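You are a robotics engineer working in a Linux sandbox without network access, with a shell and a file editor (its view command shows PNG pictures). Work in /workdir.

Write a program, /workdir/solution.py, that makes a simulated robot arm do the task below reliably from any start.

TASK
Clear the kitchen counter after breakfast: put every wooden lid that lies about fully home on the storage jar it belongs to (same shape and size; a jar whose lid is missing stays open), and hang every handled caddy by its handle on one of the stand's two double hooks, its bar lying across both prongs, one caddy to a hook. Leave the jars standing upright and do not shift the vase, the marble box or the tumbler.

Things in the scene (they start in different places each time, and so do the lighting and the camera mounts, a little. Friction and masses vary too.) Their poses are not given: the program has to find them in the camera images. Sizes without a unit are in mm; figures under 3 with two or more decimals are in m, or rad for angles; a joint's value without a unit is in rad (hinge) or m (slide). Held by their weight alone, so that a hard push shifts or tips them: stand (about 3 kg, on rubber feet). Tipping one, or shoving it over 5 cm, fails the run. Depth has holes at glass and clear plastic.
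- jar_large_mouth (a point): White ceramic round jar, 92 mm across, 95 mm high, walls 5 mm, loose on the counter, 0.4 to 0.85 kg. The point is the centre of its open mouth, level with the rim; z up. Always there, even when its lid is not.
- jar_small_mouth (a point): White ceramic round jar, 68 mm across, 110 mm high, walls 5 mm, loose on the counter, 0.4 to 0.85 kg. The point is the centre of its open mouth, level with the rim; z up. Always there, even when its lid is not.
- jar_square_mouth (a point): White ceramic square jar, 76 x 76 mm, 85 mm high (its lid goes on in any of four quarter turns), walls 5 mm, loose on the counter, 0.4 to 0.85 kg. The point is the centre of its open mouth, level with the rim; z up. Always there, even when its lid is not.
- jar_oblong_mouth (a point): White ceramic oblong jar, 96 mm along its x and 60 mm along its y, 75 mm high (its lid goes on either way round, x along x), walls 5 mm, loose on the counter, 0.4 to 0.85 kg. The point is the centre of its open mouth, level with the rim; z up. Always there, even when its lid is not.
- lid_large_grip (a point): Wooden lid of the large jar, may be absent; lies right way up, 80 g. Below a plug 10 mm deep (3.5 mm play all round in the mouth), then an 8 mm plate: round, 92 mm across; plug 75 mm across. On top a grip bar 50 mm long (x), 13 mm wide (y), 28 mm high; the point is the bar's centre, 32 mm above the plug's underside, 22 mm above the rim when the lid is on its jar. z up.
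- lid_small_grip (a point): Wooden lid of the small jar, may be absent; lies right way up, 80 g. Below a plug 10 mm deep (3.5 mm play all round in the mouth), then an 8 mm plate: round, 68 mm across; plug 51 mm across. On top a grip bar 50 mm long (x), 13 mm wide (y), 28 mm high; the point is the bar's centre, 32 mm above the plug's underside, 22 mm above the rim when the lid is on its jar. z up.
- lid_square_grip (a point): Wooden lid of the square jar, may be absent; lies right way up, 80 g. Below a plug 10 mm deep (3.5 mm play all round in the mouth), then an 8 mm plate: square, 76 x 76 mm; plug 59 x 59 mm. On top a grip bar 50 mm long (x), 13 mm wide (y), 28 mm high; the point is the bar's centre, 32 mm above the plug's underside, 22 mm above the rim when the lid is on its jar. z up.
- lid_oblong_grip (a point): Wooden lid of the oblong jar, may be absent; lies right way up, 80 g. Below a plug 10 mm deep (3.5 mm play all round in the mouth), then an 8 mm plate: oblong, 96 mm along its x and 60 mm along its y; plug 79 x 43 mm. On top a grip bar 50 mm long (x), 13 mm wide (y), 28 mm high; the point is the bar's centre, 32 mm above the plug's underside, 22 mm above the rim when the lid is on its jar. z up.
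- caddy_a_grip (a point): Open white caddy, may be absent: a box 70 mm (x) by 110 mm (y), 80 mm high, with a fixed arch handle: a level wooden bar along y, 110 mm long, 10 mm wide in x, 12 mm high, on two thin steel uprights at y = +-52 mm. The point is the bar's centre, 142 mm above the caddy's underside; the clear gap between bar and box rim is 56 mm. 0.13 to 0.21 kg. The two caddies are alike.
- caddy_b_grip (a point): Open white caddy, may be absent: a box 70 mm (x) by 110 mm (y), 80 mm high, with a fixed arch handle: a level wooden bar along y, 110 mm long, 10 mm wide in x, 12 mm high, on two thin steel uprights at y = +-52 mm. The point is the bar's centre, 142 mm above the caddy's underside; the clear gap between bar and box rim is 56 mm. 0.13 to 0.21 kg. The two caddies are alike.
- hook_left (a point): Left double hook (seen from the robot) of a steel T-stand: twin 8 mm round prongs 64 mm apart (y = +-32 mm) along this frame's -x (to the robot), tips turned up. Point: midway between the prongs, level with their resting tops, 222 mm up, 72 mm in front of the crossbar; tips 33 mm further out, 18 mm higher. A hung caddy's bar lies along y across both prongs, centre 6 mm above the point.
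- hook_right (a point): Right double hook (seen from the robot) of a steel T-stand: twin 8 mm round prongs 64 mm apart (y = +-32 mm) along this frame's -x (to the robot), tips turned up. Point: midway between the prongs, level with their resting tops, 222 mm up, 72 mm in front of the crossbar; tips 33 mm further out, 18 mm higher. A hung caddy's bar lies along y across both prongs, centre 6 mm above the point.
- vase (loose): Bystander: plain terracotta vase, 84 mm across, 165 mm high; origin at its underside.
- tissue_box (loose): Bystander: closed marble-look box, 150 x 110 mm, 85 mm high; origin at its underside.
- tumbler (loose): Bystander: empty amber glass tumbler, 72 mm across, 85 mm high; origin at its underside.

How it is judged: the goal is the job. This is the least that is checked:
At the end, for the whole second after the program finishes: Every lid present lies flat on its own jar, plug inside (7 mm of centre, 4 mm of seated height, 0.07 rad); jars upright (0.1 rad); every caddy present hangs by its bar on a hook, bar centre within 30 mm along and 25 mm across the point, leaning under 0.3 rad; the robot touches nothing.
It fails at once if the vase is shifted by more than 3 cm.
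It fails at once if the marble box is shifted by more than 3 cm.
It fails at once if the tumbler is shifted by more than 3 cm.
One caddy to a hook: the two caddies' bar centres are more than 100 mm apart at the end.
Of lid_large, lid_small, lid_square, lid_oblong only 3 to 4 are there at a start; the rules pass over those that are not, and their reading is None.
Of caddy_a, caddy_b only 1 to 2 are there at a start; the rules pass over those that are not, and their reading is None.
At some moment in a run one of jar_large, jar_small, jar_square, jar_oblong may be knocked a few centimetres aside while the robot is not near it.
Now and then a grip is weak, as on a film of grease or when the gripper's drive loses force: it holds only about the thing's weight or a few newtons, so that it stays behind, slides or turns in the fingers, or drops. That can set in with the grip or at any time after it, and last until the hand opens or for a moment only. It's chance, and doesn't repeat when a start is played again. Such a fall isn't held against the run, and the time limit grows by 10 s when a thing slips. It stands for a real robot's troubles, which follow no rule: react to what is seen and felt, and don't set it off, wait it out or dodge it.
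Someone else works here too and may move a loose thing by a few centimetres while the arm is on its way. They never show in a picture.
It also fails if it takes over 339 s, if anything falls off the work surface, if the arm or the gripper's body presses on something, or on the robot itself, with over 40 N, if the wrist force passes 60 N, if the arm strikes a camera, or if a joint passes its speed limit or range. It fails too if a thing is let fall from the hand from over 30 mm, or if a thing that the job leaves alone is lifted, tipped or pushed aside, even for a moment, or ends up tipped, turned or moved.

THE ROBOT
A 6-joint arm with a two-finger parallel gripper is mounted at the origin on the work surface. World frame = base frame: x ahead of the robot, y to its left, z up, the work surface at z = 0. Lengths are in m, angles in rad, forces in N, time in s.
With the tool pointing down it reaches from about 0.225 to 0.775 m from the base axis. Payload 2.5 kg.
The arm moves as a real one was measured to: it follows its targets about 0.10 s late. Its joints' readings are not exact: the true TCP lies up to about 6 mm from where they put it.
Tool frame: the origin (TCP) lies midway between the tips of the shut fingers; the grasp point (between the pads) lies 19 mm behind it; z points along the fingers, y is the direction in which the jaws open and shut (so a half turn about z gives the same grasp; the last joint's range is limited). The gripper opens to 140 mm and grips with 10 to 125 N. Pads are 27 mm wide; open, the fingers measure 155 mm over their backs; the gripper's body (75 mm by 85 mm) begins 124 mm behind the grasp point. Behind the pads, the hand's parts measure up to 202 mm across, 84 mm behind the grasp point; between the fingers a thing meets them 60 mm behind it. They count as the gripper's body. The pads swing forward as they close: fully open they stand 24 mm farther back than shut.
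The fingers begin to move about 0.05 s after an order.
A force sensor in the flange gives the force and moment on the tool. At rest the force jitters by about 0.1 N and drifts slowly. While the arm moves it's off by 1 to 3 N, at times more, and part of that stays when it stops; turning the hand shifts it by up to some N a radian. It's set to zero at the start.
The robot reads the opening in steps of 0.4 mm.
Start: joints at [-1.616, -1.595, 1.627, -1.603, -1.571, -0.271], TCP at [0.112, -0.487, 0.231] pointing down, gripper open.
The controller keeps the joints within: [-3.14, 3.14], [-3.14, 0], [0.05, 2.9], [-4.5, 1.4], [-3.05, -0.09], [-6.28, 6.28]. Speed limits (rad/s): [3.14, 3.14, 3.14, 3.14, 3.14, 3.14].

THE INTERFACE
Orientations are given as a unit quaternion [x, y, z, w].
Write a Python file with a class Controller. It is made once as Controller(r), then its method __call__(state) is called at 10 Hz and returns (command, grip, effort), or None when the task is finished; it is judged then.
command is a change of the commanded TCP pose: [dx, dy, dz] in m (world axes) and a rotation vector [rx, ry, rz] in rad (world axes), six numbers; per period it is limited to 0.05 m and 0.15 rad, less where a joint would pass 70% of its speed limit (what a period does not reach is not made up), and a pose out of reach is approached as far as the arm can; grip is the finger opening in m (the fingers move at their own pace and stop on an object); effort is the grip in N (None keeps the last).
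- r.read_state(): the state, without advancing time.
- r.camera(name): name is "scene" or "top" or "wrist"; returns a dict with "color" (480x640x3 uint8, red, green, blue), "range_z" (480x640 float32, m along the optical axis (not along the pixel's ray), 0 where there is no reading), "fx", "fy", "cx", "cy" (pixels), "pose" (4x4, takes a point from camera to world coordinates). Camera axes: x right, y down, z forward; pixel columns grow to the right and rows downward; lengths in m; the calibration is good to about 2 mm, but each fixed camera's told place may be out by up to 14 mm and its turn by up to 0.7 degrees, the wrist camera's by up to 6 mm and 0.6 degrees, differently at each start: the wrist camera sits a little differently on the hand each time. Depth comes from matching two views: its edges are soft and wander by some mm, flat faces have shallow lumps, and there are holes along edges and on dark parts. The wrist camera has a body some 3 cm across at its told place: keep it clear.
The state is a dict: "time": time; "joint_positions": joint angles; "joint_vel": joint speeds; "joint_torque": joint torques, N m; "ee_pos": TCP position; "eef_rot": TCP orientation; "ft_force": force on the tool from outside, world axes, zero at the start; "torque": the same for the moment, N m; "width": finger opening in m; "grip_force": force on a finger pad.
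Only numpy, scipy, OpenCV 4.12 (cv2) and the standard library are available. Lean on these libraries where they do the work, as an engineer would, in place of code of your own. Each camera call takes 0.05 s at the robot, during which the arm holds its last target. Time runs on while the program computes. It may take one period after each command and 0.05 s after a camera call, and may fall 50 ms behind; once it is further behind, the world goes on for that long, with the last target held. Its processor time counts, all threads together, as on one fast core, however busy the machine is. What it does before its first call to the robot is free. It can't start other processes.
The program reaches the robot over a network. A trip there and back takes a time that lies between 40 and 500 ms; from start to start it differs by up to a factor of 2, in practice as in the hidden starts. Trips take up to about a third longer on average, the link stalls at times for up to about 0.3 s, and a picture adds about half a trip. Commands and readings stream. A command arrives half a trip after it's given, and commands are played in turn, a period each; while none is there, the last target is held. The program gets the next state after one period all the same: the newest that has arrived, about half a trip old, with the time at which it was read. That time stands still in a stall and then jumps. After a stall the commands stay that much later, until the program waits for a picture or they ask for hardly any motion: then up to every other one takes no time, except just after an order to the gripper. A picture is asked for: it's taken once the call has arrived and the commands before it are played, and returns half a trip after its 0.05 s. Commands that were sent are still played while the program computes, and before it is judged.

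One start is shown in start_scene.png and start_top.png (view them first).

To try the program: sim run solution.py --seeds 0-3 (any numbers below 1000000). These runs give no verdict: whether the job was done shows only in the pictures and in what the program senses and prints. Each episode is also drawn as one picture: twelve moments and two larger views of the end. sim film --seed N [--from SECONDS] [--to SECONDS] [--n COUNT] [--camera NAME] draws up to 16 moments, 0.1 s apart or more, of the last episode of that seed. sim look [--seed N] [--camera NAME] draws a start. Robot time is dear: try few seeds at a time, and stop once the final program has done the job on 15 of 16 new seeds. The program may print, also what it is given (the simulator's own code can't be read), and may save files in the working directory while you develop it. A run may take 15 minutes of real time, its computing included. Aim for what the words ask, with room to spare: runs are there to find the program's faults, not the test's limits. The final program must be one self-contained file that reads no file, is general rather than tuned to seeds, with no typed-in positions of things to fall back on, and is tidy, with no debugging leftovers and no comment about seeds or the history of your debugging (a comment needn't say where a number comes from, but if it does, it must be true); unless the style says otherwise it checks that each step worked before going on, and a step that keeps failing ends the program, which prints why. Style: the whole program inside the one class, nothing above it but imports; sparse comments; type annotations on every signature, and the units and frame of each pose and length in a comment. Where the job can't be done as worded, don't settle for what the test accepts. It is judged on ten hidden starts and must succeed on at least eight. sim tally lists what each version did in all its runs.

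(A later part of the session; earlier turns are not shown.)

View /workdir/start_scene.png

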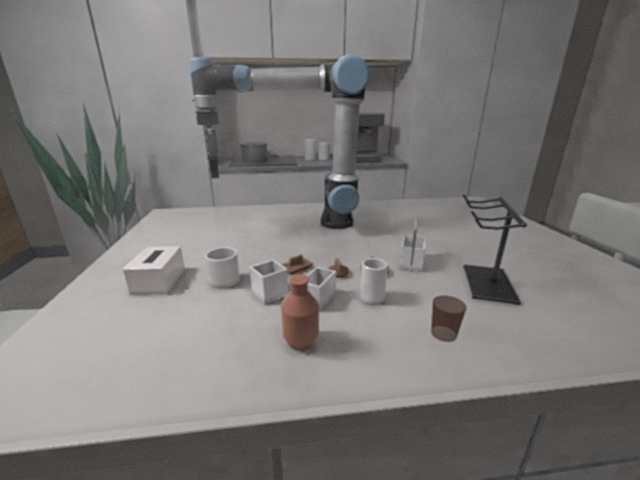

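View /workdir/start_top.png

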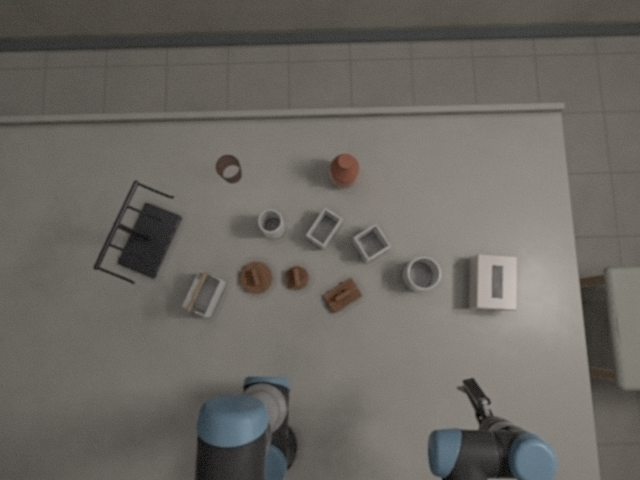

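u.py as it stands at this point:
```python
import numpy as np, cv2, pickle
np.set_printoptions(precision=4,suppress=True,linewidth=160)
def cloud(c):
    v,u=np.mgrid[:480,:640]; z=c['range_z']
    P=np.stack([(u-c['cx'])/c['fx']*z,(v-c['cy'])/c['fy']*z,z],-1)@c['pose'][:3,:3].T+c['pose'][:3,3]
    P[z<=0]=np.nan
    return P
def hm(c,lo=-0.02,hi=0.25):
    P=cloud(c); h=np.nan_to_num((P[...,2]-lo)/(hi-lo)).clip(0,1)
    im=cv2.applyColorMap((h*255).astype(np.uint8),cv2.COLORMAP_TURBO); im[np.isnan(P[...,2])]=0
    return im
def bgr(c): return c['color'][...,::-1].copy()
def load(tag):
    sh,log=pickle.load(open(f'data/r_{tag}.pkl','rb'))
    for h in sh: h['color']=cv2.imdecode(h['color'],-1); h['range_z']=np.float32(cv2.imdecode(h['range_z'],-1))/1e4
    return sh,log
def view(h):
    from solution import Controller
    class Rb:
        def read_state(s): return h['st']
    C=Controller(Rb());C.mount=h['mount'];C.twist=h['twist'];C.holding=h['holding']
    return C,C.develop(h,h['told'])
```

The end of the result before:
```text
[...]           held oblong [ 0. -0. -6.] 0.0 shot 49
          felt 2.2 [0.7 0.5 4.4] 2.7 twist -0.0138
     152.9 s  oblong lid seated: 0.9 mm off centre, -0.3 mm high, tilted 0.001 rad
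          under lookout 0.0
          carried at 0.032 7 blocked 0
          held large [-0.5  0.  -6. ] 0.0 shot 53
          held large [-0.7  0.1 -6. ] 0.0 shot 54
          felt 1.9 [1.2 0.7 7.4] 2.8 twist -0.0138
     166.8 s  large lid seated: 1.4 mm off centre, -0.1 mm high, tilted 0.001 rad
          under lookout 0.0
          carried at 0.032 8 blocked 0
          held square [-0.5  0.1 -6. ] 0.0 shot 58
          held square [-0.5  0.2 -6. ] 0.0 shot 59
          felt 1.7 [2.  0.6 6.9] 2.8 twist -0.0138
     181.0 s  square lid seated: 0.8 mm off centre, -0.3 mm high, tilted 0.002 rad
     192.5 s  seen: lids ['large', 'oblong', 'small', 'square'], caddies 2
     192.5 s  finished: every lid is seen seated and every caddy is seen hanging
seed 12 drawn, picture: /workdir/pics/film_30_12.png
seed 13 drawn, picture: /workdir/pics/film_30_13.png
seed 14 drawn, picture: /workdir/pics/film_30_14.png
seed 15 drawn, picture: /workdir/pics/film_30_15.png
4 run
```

```bash
cd /workdir; cat > a8.py <<'E'
from u import *
sh,log=load('540087');ims=[]
for k in (24,25,26):
    C,v=view(sh[k]);print(k,[(round(s,2),n,p[:2,3]) for s,n,p in C.find_jars(v,C.SHAPES)],v['hand'][:3,3]);ims.append(bgr(sh[k]))
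cv2.imwrite('m.png',np.hstack(ims))
for tag,t in (('475139',91.8),('974626',18.3),('475139',17.3)):
    sh,log=load(tag);print(tag)
    for st,T,h,_ in log:
        if t-1.3<st['time']<t+.1: print('  ',round(st['time'],2),st['ee_pos'].round(3),round(st['width']*1000,1),round(st['grip_force'],1),h)
E
python3 a8.py
```

View /workdir/m.png

```bash
cd /workdir; sed -n 1,555p solution.py
```

```text
24 [(1.0, 'large', array([ 0.5567, -0.3056])), (1.0, 'oblong', array([0.6295, 0.0185]))] [ 0.4565 -0.086   0.1697]
25 [(0.83, 'oblong', array([0.6292, 0.0194]))] [ 0.4555 -0.0853  0.0755]
26 [(1.0, 'oblong', array([0.6294, 0.0189]))] [ 0.4928 -0.0842  0.133 ]
475139
   90.56 [ 0.413 -0.233  0.048] 46.1 0.0 False
   90.66 [ 0.413 -0.233  0.038] 46.1 0.0 False
   90.76 [ 0.413 -0.233  0.03 ] 46.1 0.0 False
   90.86 [ 0.413 -0.233  0.025] 46.1 0.0 False
   90.96 [ 0.413 -0.233  0.023] 35.9 0.0 False
   91.06 [ 0.413 -0.233  0.023] 11.7 25.3 False
   91.16 [ 0.413 -0.233  0.023] 11.7 25.6 False
   91.26 [ 0.413 -0.233  0.023] 11.7 25.6 True
   91.36 [ 0.413 -0.233  0.023] 11.7 25.6 True
   91.46 [ 0.413 -0.233  0.023] 11.7 25.6 True
   91.56 [ 0.413 -0.233  0.024] 12.9 6.3 True
   91.66 [ 0.413 -0.233  0.03 ] 12.9 4.9 True
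   91.84 [ 0.413 -0.233  0.049] 0.4 0.0 False
974626
   17.1 [0.35  0.309 0.122] 46.1 0.0 False
   17.2 [0.35  0.309 0.117] 46.1 0.0 False
   17.3 [0.35  0.309 0.115] 38.2 0.0 False
   17.4 [0.35  0.309 0.115] 13.2 0.0 False
   17.5 [0.35  0.309 0.115] 9.1 25.4 False
   17.6 [0.35  0.309 0.115] 9.1 25.4 False
   17.7 [0.35  0.309 0.115] 9.1 25.4 True
   17.8 [0.35  0.309 0.115] 9.1 25.4 True
   17.9 [0.35  0.309 0.116] 9.1 24.9 True
   18.0 [0.349 0.309 0.121] 9.1 24.2 True
   18.1 [0.35  0.309 0.131] 8.7 24.2 True
   18.2 [0.35  0.309 0.141] 7.9 24.3 True
   18.3 [0.351 0.308 0.146] 0.0 0.0 False
   18.4 [0.354 0.306 0.147] 0.0 0.0 False
475139
   16.04 [0.431 0.175 0.132] 46.1 0.0 False
   16.14 [0.431 0.175 0.124] 46.1 0.0 False
   16.24 [0.431 0.175 0.119] 46.1 0.0 False
   16.34 [0.431 0.175 0.117] 38.2 0.0 False
   16.44 [0.431 0.175 0.117] 13.2 0.0 False
   16.54 [0.431 0.175 0.117] 8.7 28.0 False
   16.64 [0.431 0.175 0.117] 8.7 28.0 False
   16.74 [0.431 0.175 0.117] 9.4 10.4 False
   16.84 [0.431 0.175 0.117] 9.8 4.8 False
   16.94 [0.431 0.175 0.117] 9.8 4.7 True
   17.04 [0.431 0.175 0.117] 9.8 4.7 True
   17.14 [0.431 0.175 0.117] 9.8 4.7 True
   17.24 [0.431 0.175 0.117] 9.8 4.7 True
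   17.34 [0.431 0.175 0.117] 9.8 4.7 False
```

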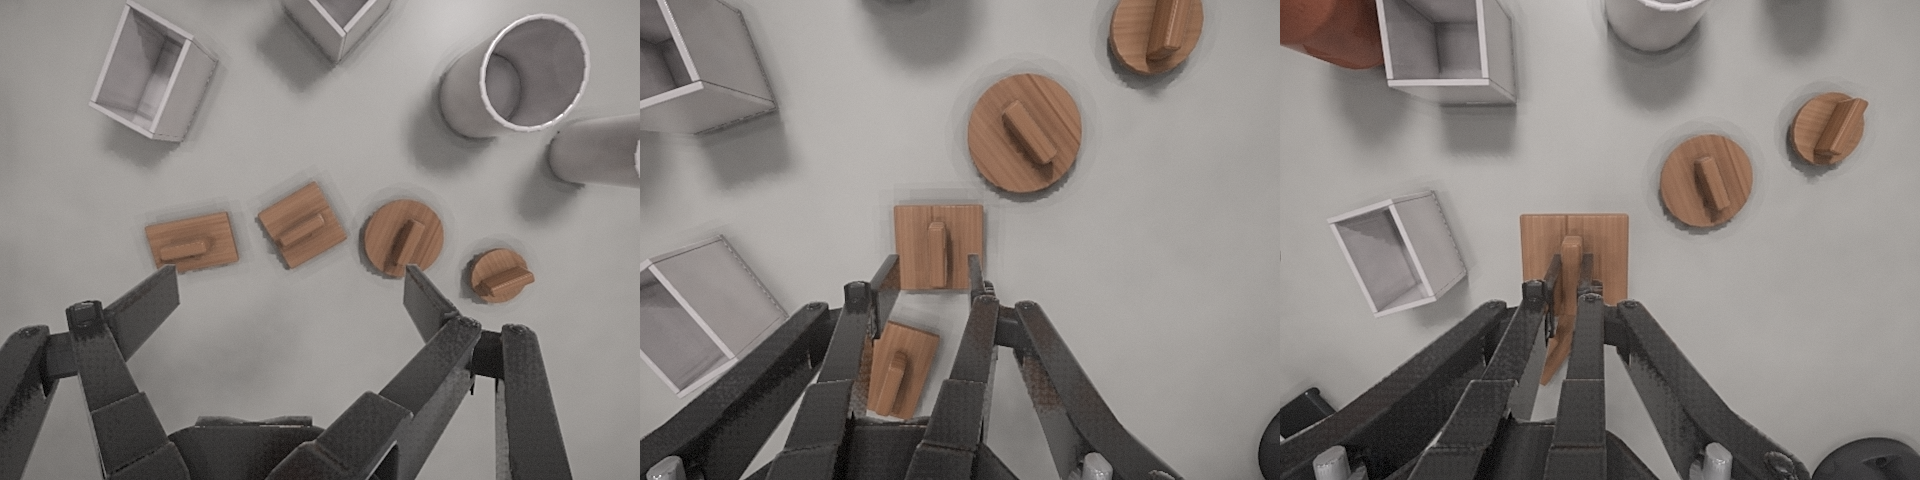

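```text
from functools import partial
from itertools import combinations, pairwise, product
from operator import itemgetter
from typing import Any, Callable, Generator, Iterable, Optional

import cv2
import numpy as np
from numpy.typing import ArrayLike
from scipy.optimize import approx_fprime, least_squares
from scipy.spatial import cKDTree
from scipy.spatial.transform import Rotation


class Controller:
    """Hangs the caddies on the stand and puts the lids on their jars, guided by the wrist camera.

    Lengths are in m, angles in rad, forces in N. A pose is a 4x4 matrix. Poses and points are in
    the counter frame unless noted: the base frame, with z measured from the counter as last seen.
    Hand frame: at the TCP, x as the tool's (the camera's side), z back along the fingers.
    Things' frames have z up. Lid: centre of the plate's top, x along the bar. Jar: centre of the
    mouth. Caddy: centre of the bar, x along it. Stand: midway between the two hook points, x from
    the tips to the crossbar.
    A footprint is (half size along x, half size along y, corner radius), in m, in the hand frame.
    The steps are generators that yield one command a period and raise RuntimeError if they fail.
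    """

    # Jar and lid: half length (m), half width (m), jar height (m), equal positions in a turn.
    ROUND = 12
    SHAPES = {
        "large": (0.046, 0.046, 0.095, ROUND),
        "small": (0.034, 0.034, 0.110, ROUND),
        "square": (0.038, 0.038, 0.085, 4),
        "oblong": (0.048, 0.030, 0.075, 2),
    }
    WALL = 0.005  # m
    PLATE, PLUG, LID_BAR = 0.008, 0.010, 0.028  # m, along the lid's z
    CADDY_FOOTPRINT = (0.055, 0.035, 0.0)
    CADDY_DEPTH = 0.142  # m, from the bar's centre to the underside
    CADDY_BAR = 0.006  # m, half the bar's height
    HOOK_HEIGHT = 0.222  # m, over the counter
    HOOK_Y, PRONG_Y, TIP_X, CROSSBAR_X = 0.085, 0.032, -0.033, 0.072  # m, along the stand's axes

    WIDE, NARROW = 0.140, 0.046  # m, finger openings
    FINGERTIP = (0.0128, 0.0072, 0.0266)  # m, as seen when open: half width, thickness, z in the hand frame
    HAND_FOOTPRINT = (0.030, 0.080, 0.0)
    LID_GRASP, CADDY_GRASP = 0.006, -0.024  # m, the TCP's z in the thing's frame
    EFFORT = 25.0  # N
    TOUCH, BUMP = 4.0, 25.0  # N
    CLEARANCE = 0.032  # m under a carried thing: more than it can slide in the fingers
    TRIES = 6

    def __init__(self, r: Any) -> None:
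        cv2.setNumThreads(1)
        self.robot = r
        self.rng = np.random.default_rng(0)
        self.state = r.read_state()
        self.target = self.told_hand()  # commanded hand pose, base frame
        self.yaw = self.heading(self.target)  # its heading, not wrapped
        self.counter_z = 0.0  # m, base frame: takes up the arm's height error
        self.twist = 0.0  # rad, about z: takes up its heading error
        self.told_mount = self.mount = np.eye(4)  # wrist camera's pose, hand frame
        self.opening = self.WIDE
        self.holding = False
        self.wary = False  # whether a weak grip is reason to set the load down
        self.weak_readings = 0
        self.lids: dict[str, np.ndarray] = {}
        self.jars: dict[str, np.ndarray] = {}
        self.caddies: list[np.ndarray] = []
        self.stand: Optional[np.ndarray] = None
        self.clutter = np.empty((0, 3))  # points on whatever stands on the counter
        self.steps = self.job()

    def __call__(self, state: dict) -> Optional[tuple[np.ndarray, float, float]]:
        self.state = state
        self.weak_readings = self.weak_readings + 1 if state["grip_force"] < 0.7 * self.EFFORT else 0
        try:
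            return next(self.steps), self.opening, self.EFFORT
        except StopIteration:
            self.say("finished: every lid is seen seated and every caddy is seen hanging")
        except RuntimeError as error:
            self.say(f"stopped: {error}")
        return None

    def say(self, text: str) -> None:
        print(f"{self.state['time']:6.1f} s  {text}")

    # ---- The job ----

    def job(self) -> Generator:
        self.calibrate()
        tries: dict[str, int] = {}
        kinds: set[str] = set()
        caddy_count = 1
        while True:
            yield from self.survey(kinds)
            kinds |= set(self.lids)
            caddy_count = max(caddy_count, len(self.caddies))
            if not (yield from self.work(tries)):
                break
        faults = [f"the {name} failed {tries[name]} times" for name, _ in self.chores()]
        faults += [f"the {kind} lid is lost" for kind in kinds - set(self.lids)]
        faults += [f"the {kind} jar is not found" for kind in kinds - set(self.jars)]
        if len(kinds) < 3:
            faults.append("fewer than three lids are found")
        if len(self.caddies) < caddy_count:
            faults.append("a caddy is not found upright")
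        if self.stand is None:
            faults.append("the stand is not found")
        if faults:
            raise RuntimeError("; ".join(sorted(set(faults))))

    def work(self, tries: dict[str, int]) -> Generator:
        """Does chores until one fails, leaving the stubborn ones for last; returns whether any was tried."""
        worked = False
        while chores := [c for c in self.chores() if tries.get(c[0], 0) < self.TRIES]:
            name, chore = chores[np.argmin([tries.get(name, 0) // 3 for name, _ in chores])]
            tries[name] = tries.get(name, 0) + 1
            worked = True
            try:
                yield from chore()
            except RuntimeError as error:
                self.say(f"{name}: {error}")
                if self.holding:
                    raise
                yield from self.release()
                break
        return worked

    def chores(self) -> list[tuple[str, Callable]]:
        """What is left to do: the tall caddies first, then lids that lie on something, short ways first."""
        found = []
        for caddy, side in product(self.caddies, self.free_hooks()):
            if not any(self.hangs(caddy, either) for either in (1, -1)):
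                way = self.apart(caddy, self.hook(side))
                if self.hook_blocked(caddy, side):
                    way += 1.0
                found.append((0, way, "caddy", partial(self.hang_caddy, caddy, side)))
        for kind, lid in self.lids.items():
            if kind in self.jars and not self.seated(kind, lid):
                rank = 1 if lid[2, 3] > self.PLATE + self.PLUG + 0.003 else 2
                found.append((rank, self.apart(lid, self.jars[kind]), f"{kind} lid", partial(self.close_jar, kind)))
        return [chore[2:] for chore in sorted(found, key=itemgetter(0, 1))]

    def survey(self, known_lids: set[str]) -> Generator:
        """Sweeps the camera over the counter in front of the robot and notes all it finds."""
        views = []
        for bearing in np.linspace(-0.9, 0.9, 5) * (1 if self.target[1, 3] < 0 else -1):
            yield from self.travel(self.pose(yaw=bearing) @ self.pose(0.49, 0, 0.35))
            if not views:
                self.clutter = np.empty((0, 3))
            views.append((yield from self.look()))
        lids = [lid for view in views for lid in self.find_lids(view)]
        self.lids = self.best_of(lid for lid in lids if lid[0] > 0.55 or lid[1] in known_lids)
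        jars = [(view, jar) for view in views for jar in self.find_jars(view, self.SHAPES)]
        self.jars |= self.best_of(jar for _, jar in jars)
        self.untwist(jars)
        if self.stand is None:
            self.stand = self.best_of(stand for view in views for stand in self.find_stand(view)).get("stand")
        if self.stand is not None:
            yield from self.travel(self.stand @ self.pose(-0.04, 0, 0.12))
            views.append((yield from self.look()))
            self.track_stand(views[-1])
        self.caddies = []
        for caddy in (caddy for view in reversed(views) for caddy in self.find_caddies(view)):
            if all(self.apart(caddy, other) > 0.05 for other in self.caddies):
                self.caddies.append(caddy)
        self.say(f"seen: lids {sorted(self.lids)}, caddies {len(self.caddies)}")

    def untwist(self, jars: list[tuple]) -> None:
        """Corrects the hand's heading so that a jar seen from two places comes out in one."""
        twists = []
        for (view, (_, name, jar)), (other_view, (_, other_name, other)) in combinations(jars, 2):
            if name == other_name and self.apart(jar, other) < 0.012:
                twists.append((complex(*(jar - other)[:2, 3]) / complex(*(view["hand"] - other_view["hand"])[:2, 3])).imag)
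        if len(twists) >= 3:
            self.twist += np.median(twists)

    def best_of(self, sightings: Iterable[tuple]) -> dict[str, np.ndarray]:
        """From (score, name, pose) sightings, the best pose for each name and each place."""
        best: dict[str, np.ndarray] = {}
        for _, name, pose in sorted(sightings, key=itemgetter(0), reverse=True):
            if name not in best and all(self.apart(pose, other) > 0.03 for other in best.values()):
                best[name] = pose
        return best

    # ---- Lids ----

    def seated(self, kind: str, lid: np.ndarray) -> bool:
        # Level at this height means the plug is in. The jar may since have been knocked aside.
        gap = lid[2, 3] - self.PLATE - self.SHAPES[kind][2]
        return abs(gap) < 0.003 and self.tilt(lid) < 0.05 and self.apart(lid, self.jars[kind]) < 0.07

    def close_jar(self, kind: str) -> Generator:
        def sight(view: dict) -> list[np.ndarray]:
            self.jars |= self.best_of(self.find_jars(view, [kind]))
            return [pose for _, name, pose in self.find_lids(view) if name == kind]

        half_x, half_y, _, turns = self.SHAPES[kind]
        footprint = (half_x, half_y, half_x if turns == self.ROUND else 0.0)
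        depth = self.LID_GRASP + self.PLATE + self.PLUG
        self.forget(self.lids[kind], footprint, depth)
        grasp = yield from self.pick(self.lids[kind], sight, self.LID_GRASP, self.LID_BAR)
        self.forget(grasp, footprint, depth)
        try:
            yield from self.move(self.pose(z=self.CLEARANCE) @ grasp)
            lookout = self.lookout(kind, footprint, depth)
            yield from self.carry(lookout, footprint, depth)
            for _ in range(3):
                yield from self.move(lookout)
                if (yield from self.insert(kind)):
                    break
                self.say(f"{kind} lid: it met the rim")
                yield from self.move(self.at_height(self.hand(), lookout[2, 3]))
            else:
                raise RuntimeError("it does not go in")
        except RuntimeError:
            yield from self.set_down(grasp, footprint, depth)
            raise
        yield from self.release()
        lid = self.lids[kind] = self.nearest(sight((yield from self.look())), self.jars[kind], "lid")
        if not self.seated(kind, lid):
            raise RuntimeError("it is not seated")
        offset = 1000 * (np.linalg.inv(self.jars[kind]) @ lid)[:3, 3]  # mm, jar frame
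        self.say(f"{kind} lid seated: {np.hypot(*offset[:2]):.1f} mm off centre, "
                 f"{offset[2] - 1000 * self.PLATE:+.1f} mm high, tilted {self.tilt(lid):.3f} rad")

    def lookout(self, kind: str, footprint: tuple, depth: float) -> np.ndarray:
        """A hand pose beside the jar, over free counter if possible, that shows its mouth and the held lid."""
        jar, (radius, _, height, turns) = self.jars[kind], self.SHAPES[kind]
        yaws = self.heading(jar) + np.linspace(0, 2 * np.pi, turns, endpoint=False)
        options = []
        for bearing, gap, yaw in product(np.linspace(0, 2 * np.pi, 16, endpoint=False), (0.03, 0.05), yaws):
            if np.cos(yaw - bearing) < 0.3:
                continue
            away = 2 * radius + gap
            spot = self.pose(jar[0, 3] - away * np.cos(bearing), jar[1, 3] - away * np.sin(bearing), yaw=yaw)
            if np.hypot(*spot[:2, 3]) > np.hypot(*jar[:2, 3]) + 0.02:
                continue
            under = self.highest([spot], footprint)
            cost = self.apart(spot, self.target) + 4 * under + 2 * gap + 0.04 * abs(self.wrap(yaw - self.yaw))
            cost += 3 * max(0.0, away * np.cos(yaw - bearing) + radius - 0.15)  # near the picture's upper edge
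            options.append((cost, self.at_height(spot, max(height, under) + 0.024 + depth)))
        return min(options, key=itemgetter(0))[1]

    def insert(self, kind: str) -> Generator:
        """Takes the held lid from the lookout into its jar; returns whether it went home."""
        view = yield from self.look()
        self.jars[kind] = self.nearest([jar for _, _, jar in self.find_jars(view, [kind])], self.jars[kind], "jar")
        seat = self.seat_pose(view, kind)
        self.wary = False  # from here on the jar is the nearest place to set it down
        yield from self.move(self.at_height(seat, max(self.hand()[2, 3], seat[2, 3] + self.PLUG + 0.012)))
        yield from self.move(self.pose(z=self.PLUG + 0.008) @ seat)
        seat = self.seat_pose((yield from self.look()), kind)
        yield from self.move(self.pose(z=self.PLUG + 0.002) @ seat)
        yield from self.feel_down(seat[2, 3] - 0.002)
        return self.hand()[2, 3] < seat[2, 3] + 0.004

    def seat_pose(self, view: dict, kind: str) -> np.ndarray:
        """The hand pose that seats the lid, given how it now lies in the fingers."""
        hand = view["hand"]
        wood = view["xyz"][view["wood"] & view["firm"]]
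        sighting = self.fit_lid(view, wood[np.linalg.norm(wood - hand[:3, 3], axis=1) < 0.06], [kind], hand)
        if sighting is None or sighting[0] < 0.2:
            raise RuntimeError("it is not seen in the hand")
        held = np.linalg.inv(hand) @ sighting[2]  # hand frame
        if self.tilt(held) < 0.04:
            held = self.pose(*held[:3, 3], self.heading(held))
        lid, turns = hand @ held, self.SHAPES[kind][3]
        goal = self.jars[kind] @ self.pose(z=self.PLATE)
        twist = self.heading(lid) - self.heading(goal)
        if turns != self.ROUND:
            twist -= self.wrap(twist * turns) / turns
        return goal @ self.pose(yaw=twist) @ np.linalg.inv(held)

    # ---- Caddies ----

    def hook(self, side: int) -> np.ndarray:
        """The hook point's pose; side is 1 for the left hook, -1 for the right."""
        return self.stand @ self.pose(y=side * self.HOOK_Y)

    def track_stand(self, view: dict) -> None:
        self.stand = self.nearest([pose for _, _, pose in self.find_stand(view, self.stand)], self.stand, "stand")

    def free_hooks(self) -> list[int]:
        if self.stand is None:
            return []
        return [side for side in (1, -1) if not any(self.hangs(caddy, side) for caddy in self.caddies)]

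    def hangs(self, caddy: np.ndarray, side: int) -> bool:
        bar = np.linalg.inv(self.hook(side) @ self.pose(z=self.CADDY_BAR)) @ caddy
        return bool(np.all(np.abs(bar[:3, 3]) < (0.024, 0.020, 0.007))) and abs(bar[1, 0]) > 0.95
< truncated lines 292-293 >
...ut: float, up: float) -> np.ndarray:
        """The hand pose that holds a caddy's bar `out` in front of and `up` above its resting place."""
        return self.either_way(self.hook(side) @ self.pose(-out, 0, self.CADDY_BAR + self.CADDY_GRASP + up, np.pi / 2))

    def hook_blocked(self, caddy: np.ndarray, side: int) -> bool:
        """Whether the other caddy stands in this one's way to the hook."""
        lane = self.hook(side) @ self.pose(-0.055)
        bar = np.outer(np.linspace(-1, 1, 12), (self.CADDY_FOOTPRINT[0], 0, 0))
        return any(
            np.all(np.abs(self.transform(np.linalg.inv(lane) @ other, bar)[:, :2]) < (0.11, 0.075), axis=1).any()
            for other in self.caddies if other is not caddy
        )

    def hang_caddy(self, caddy: np.ndarray, side: int) -> Generator:
        footprint, depth = self.CADDY_FOOTPRINT, self.CADDY_DEPTH + self.CADDY_GRASP
        out, up = 0.110, 0.033  # m: box and hand clear of the tips; the prongs midway between bar and rim
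        self.forget(caddy, footprint, self.CADDY_DEPTH)
        grasp = yield from self.pick(caddy, self.find_caddies, self.CADDY_GRASP, self.CADDY_BAR)
        self.forget(grasp, footprint, depth)
        front = None
        try:
            yield from self.move(self.pose(z=self.CLEARANCE) @ grasp)
            yield from self.carry(self.by_hook(side, out, up), footprint, depth)
            front = self.hand()
            view = yield from self.look()
            self.track_stand(view)
            slip = np.linalg.inv(self.caddy_slip(view))
            front = self.by_hook(side, out, up) @ slip
            yield from self.move(self.by_hook(side, 0.06, up) @ slip)
            self.wary = False  # from here on the hook is the nearest place to set it down
            yield from self.move(self.by_hook(side, 0, up) @ slip, 0.08)
            slip = np.linalg.inv(self.caddy_slip((yield from self.look())))
            yield from self.move(self.by_hook(side, 0, 0.004) @ slip)
            yield from self.feel_down(self.hand()[2, 3] - 0.008)
        except RuntimeError:
            self.wary = False
            if self.holding and front is not None:
                yield from self.move(self.at_height(self.hand(), front[2, 3]))
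                yield from self.move(front)
            yield from self.set_down(grasp, footprint, depth)
            raise
        yield from self.release()
        hung = self.nearest(self.find_caddies((yield from self.look())), self.hook(side), "caddy")
        if not self.hangs(hung, side):
            raise RuntimeError("it does not hang on the hook")
        self.caddies = [hung if other is caddy else other for other in self.caddies]
        offset = 1000 * (np.linalg.inv(self.hook(side)) @ hung)[:3, 3]  # mm, hook frame
        self.say(f"caddy hung: bar at {offset.round(1)} mm from the hook point")

    def caddy_slip(self, view: dict) -> np.ndarray:
        """How far the held bar lies from its planned place, as a shift in the hand frame."""
        points = self.transform(np.linalg.inv(view["hand"]), view["xyz"][view["wood"] & view["firm"]])
        bar = points[np.all(np.abs(points - (0.05, 0, 0.02)) < (0.03, 0.01, 0.035), axis=1)]
        if len(bar) < 60:
            raise RuntimeError("it is not seen in the hand")
        slope, top = np.polyfit(bar[:, 0], bar[:, 2], 1)
        if abs(slope) > 0.25:
            raise RuntimeError("it has turned in the fingers")
        if abs(slope) < 0.1:
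            top = np.median(bar[:, 2])
        return self.pose(np.percentile(bar[:, 0], 99) - self.CADDY_FOOTPRINT[0], 0, top - self.CADDY_BAR + self.CADDY_GRASP)

    # ---- Handling ----

    def pick(self, thing: np.ndarray, sight: Callable, grasp_z: float, top_z: float) -> Generator:
        """Grips a thing by its bar and returns the hand's pose. The heights are in the thing's frame."""
        # The first look faces outward, so that it also shows what has moved on the way ahead.
        x, y, z = thing[:3, 3]
        yield from self.travel(self.pose(x, y, max(z + top_z + 0.08, 0.17), np.arctan2(y, x)))
        for attempt in range(5):
            view = yield from self.look()
            seen = self.nearest(sight(view), thing, "thing")
            moved = self.apart(seen, thing)
            thing = seen if self.tilt(seen) > 0.06 else self.pose(*seen[:3, 3], self.heading(seen))
            grasp = self.either_way(thing @ self.pose(z=grasp_z))
            if self.tilt(grasp) > 0.8 or self.in_hand(self.transform(np.linalg.inv(grasp), view["xyz"][view["firm"]])).sum() > 25:
                raise RuntimeError("there is no room for the hand where it lies")
            if attempt and moved < 0.004:
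                break
            hover = grasp @ self.pose(z=top_z - grasp_z + 0.03)
            if not attempt:
                yield from self.travel(self.at_height(hover, self.hand()[2, 3]), self.NARROW)
                yield from self.fingers(self.NARROW)
            yield from self.move(hover)
        else:
            raise RuntimeError("it keeps moving")
        yield from self.move(grasp, 0.07)
        yield from self.fingers(0.0)
        if not 0.007 < self.state["width"] < 0.018:
            raise RuntimeError(f"the fingers shut to {1000 * self.state['width']:.0f} mm, not on its bar")
        self.holding = self.wary = True
        return grasp

    def set_down(self, grasp: np.ndarray, footprint: tuple, depth: float) -> Generator:
        """Lowers a load to the counter below it or, if that is taken, to where it was gripped."""
        self.wary = False
        if not self.holding:
            return
        spot = self.at_height(self.hand(), depth)
        if self.apart(spot, grasp) < 0.003:
            spot = grasp
        elif self.highest([spot], footprint) > 0:
            spot = grasp
            yield from self.carry(self.pose(z=self.CLEARANCE) @ spot, footprint, depth)
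        yield from self.move(self.at_height(spot, min(self.hand()[2, 3], spot[2, 3] + self.CLEARANCE)))
        yield from self.settle()
        yield from self.feel_down(spot[2, 3])
        self.holding = False

    def release(self) -> Generator:
        self.holding = False
        yield from self.fingers(max(self.opening, self.NARROW))
        yield from self.move(self.hand() @ self.pose(z=0.075))

    def fingers(self, opening: float) -> Generator:
        """Waits until the fingers have reached the opening or rest on a thing."""
        self.opening = opening
        resting = 0
        for _ in range(40):
            before = self.state
            if abs(before["width"] - opening) < 0.002 or resting >= 2:
                return
            yield np.zeros(6)
            if self.state["time"] > before["time"] and opening < self.state["width"] < self.NARROW - 0.004:
                resting = resting + 1 if abs(self.state["width"] - before["width"]) < 0.0005 else 0
        raise RuntimeError("the fingers are stuck")

    # ---- Ways through the clutter ----
    # A load's `depth` is its extent below the TCP, in m.

    def note_clutter(self, view: dict) -> None:
        xyz, cell = view["xyz"], 0.005
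        raised = view["firm"] & (xyz[..., 2] > 0.012) & (xyz[..., 2] < 0.27)
        _, labels, stats, _ = cv2.connectedComponentsWithStats(np.uint8(raised), connectivity=4)
        points = xyz[raised & (stats[labels, cv2.CC_STAT_AREA] > 25)]
        points = points[np.linalg.norm((points - view["eye"])[:, :2], axis=1) < 0.35]
        cells = np.round(np.vstack([points, self.clutter]) / cell).astype(int)
        self.clutter = cell * cells[np.unique(cells @ (1 << 40, 1 << 20, 1), return_index=True)[1]]

    def highest(self, poses: Iterable[np.ndarray], footprint: tuple, below: float = 1.0) -> float:
        """Height of the highest point under `below` within 12 mm of the footprint at any of these poses."""
        heights = self.clutter[:, 2] * (self.clutter[:, 2] < below)
        return max(heights[self.covered(pose, footprint, 0.012)].max(initial=0.0) for pose in poses)

    @staticmethod
    def in_hand(points: np.ndarray) -> np.ndarray:
        """Which points (hand frame) lie in the pads, links or body of the narrowly opened hand."""
        x, y, z = np.abs(points[:, 0]), np.abs(points[:, 1]), points[:, 2]
        pads = (z > 0) & (x < 0.015) & (y > 0.02) & (y < 0.032)
        return pads | (z > 0.072) & (x < 0.021) & (y < 0.06) | (z > 0.14) & (x < 0.04) & (y < 0.065)

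    def blocked(self, pose: np.ndarray, footprint: tuple, depth: float) -> bool:
        local = self.transform(np.linalg.inv(pose), self.clutter)
        in_load = self.covered(pose, footprint, 0.005) & (local[:, 2] > -depth) & (local[:, 2] < 0.04)
        return bool(np.any(in_load | self.in_hand(local)))

    def covered(self, pose: np.ndarray, footprint: tuple, margin: float) -> np.ndarray:
        """Which clutter points lie, seen from above, within the margin of the footprint."""
        local = np.abs(self.planar((*pose[:2, 3], self.heading(pose)), self.clutter))
        return np.hypot(*(local - footprint[:2] + footprint[2]).clip(0).T) < footprint[2] + margin

    def forget(self, grasp: np.ndarray, footprint: tuple, depth: float) -> None:
        above = self.transform(np.linalg.inv(grasp), self.clutter)[:, 2] > -depth
        self.clutter = self.clutter[~(above & self.covered(grasp, footprint, 0.018))]

    def between(self, start: np.ndarray, end: np.ndarray) -> list[np.ndarray]:
        turn = self.wrap(self.heading(end) - self.heading(start))
        first = np.array([*start[:3, 3], self.heading(start)])
        last = np.array([*end[:3, 3], first[3] + turn])
        return [self.pose(*step) for step in np.linspace(first, last, 2 + int(np.linalg.norm((last - first)[:3]) / 0.02 + abs(turn) / 0.3))]

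    def travel(self, goal: np.ndarray, opening: float = WIDE) -> Generator:
        """Takes the empty hand over the clutter to the goal, or as close above it as is clear."""
        start = self.hand()
        clear = self.highest(self.between(start, goal), self.HAND_FOOTPRINT) + 0.025
        yield from self.move(self.at_height(start, max(clear, start[2, 3])))
        self.opening = opening
        yield from self.move(self.at_height(goal, max(clear, goal[2, 3])), 0.28)
        yield from self.move(self.at_height(goal, max(self.highest([goal], self.HAND_FOOTPRINT) + 0.025, goal[2, 3])))

    def carry(self, goal: np.ndarray, footprint: tuple, depth: float) -> Generator:
        """Takes a load to the goal, low over the counter where a short detour allows it."""
        start = self.hand()
        routes = []
        for pulls in product((0.0, 0.05, 0.1, 0.16), repeat=2):  # m towards the robot, at either end
            vias = [self.pose(*(-pull * end[:2, 3] / np.hypot(*end[:2, 3]))) @ end
                    for pull, end in zip(pulls, (start, goal))]
            if any(pull and np.hypot(*via[:2, 3]) < 0.3 for pull, via in zip(pulls, vias)):
                continue
            stops = [start, *vias, goal]
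            under = max(self.highest(self.between(*leg), footprint, below=0.18) for leg in pairwise(stops))
            height = max(under + self.CLEARANCE + depth, min(start[2, 3], goal[2, 3]))
            route = [start, *(self.at_height(stop, height) for stop in stops), goal]
            routes.append((sum(self.apart(*leg) for leg in pairwise(stops)) + 5 * height, route))
        options = []
        for _, route in sorted(routes, key=itemgetter(0)):
            hits = sum(self.blocked(pose, footprint, depth) for leg in pairwise(route) for pose in self.between(*leg))
            options.append((hits, route))
            if not hits:
                break
        for stop in min(options, key=itemgetter(0))[1]:
            yield from self.move(stop)

    # ---- Motion ----

    def told_hand(self) -> np.ndarray:
        """The hand's pose in the base frame, as the arm reads it."""
        pose = self.pose(*self.state["ee_pos"])
        pose[:3, :3] = Rotation.from_quat(self.state["eef_rot"]).as_matrix() * (1, -1, -1)
        return pose

    def hand(self) -> np.ndarray:
        return self.pose(z=-self.counter_z) @ self.target

    def command(self, pose: np.ndarray) -> Generator:
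        if self.holding and self.state["width"] < 0.005:
            self.holding = False
            raise RuntimeError("it slipped out of the fingers")
        if self.wary and self.weak_readings > 1:
            raise RuntimeError("the grip has gone weak")
        last, self.target = self.target, self.pose(z=self.counter_z) @ pose
        self.yaw += self.wrap(self.heading(pose) - self.yaw)
        turn = Rotation.from_matrix(pose[:3, :3] @ last[:3, :3].T).as_rotvec()
        yield np.concatenate([self.target[:3, 3] - last[:3, 3], turn])

    def move(self, goal: np.ndarray, speed: float = 0.16) -> Generator:
        """Moves in a straight line at this mean speed (m/s), and backs off from a collision."""
        start, end = (np.r_[p[:3, 3], Rotation.from_matrix(p[:3, :3]).as_euler("ZYX")] for p in (self.hand(), goal))
        start[3], end[3] = self.yaw, self.yaw + self.wrap(end[3] - self.yaw)
        if not self.holding and abs(end[3]) > 4.0 and abs(end[3] - start[3]) > 0.5:
            end[3] -= np.sign(end[3]) * 2 * np.pi  # unwinds the last joint
        distance, turn = np.linalg.norm((end - start).reshape(2, 3), axis=1)
        if distance < 0.0001 and turn < 0.001:
            return
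        swing = abs(np.arctan2(end[1], end[0]) - np.arctan2(start[1], start[0]))
        seconds = max(distance / speed, 2.2 * np.sqrt(distance), turn / 0.9, (turn + swing) / 1.25)
        force, path = self.state["ft_force"], [self.hand()]
        for phase in np.linspace(0, np.pi, int(10 * seconds) + 2)[1:]:
            path.append(self.pose(*(start + (end - start) * (1 - np.cos(phase)) / 2)))
            yield from self.command(path[-1])
            if np.linalg.norm(self.state["ft_force"]) > np.linalg.norm(force) + self.BUMP:
                for pose in path[-2:-10:-1]:
                    yield from self.command(pose)
                raise RuntimeError("the hand ran into something")

    def settle(self) -> Generator:
        for _ in range(3):
            yield from self.command(self.hand())

    def feel_down(self, lowest: float) -> Generator:
        """Lowers the TCP to this height or until contact, never far ahead of the delayed readings."""
        resting = self.state["ft_force"][2]
        for _ in range(200):
            height = self.state["ee_pos"][2] - self.counter_z
            if self.state["ft_force"][2] - resting > self.TOUCH or height < lowest + 0.0003:
                yield from self.command(self.at_height(self.hand(), height))
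                return
            now = self.hand()[2, 3]
            yield from self.command(self.at_height(self.hand(), min(now, max(lowest, now - 0.0007, height - 0.0014))))
        raise RuntimeError("the hand does not come down")

    # ---- Camera ----
```

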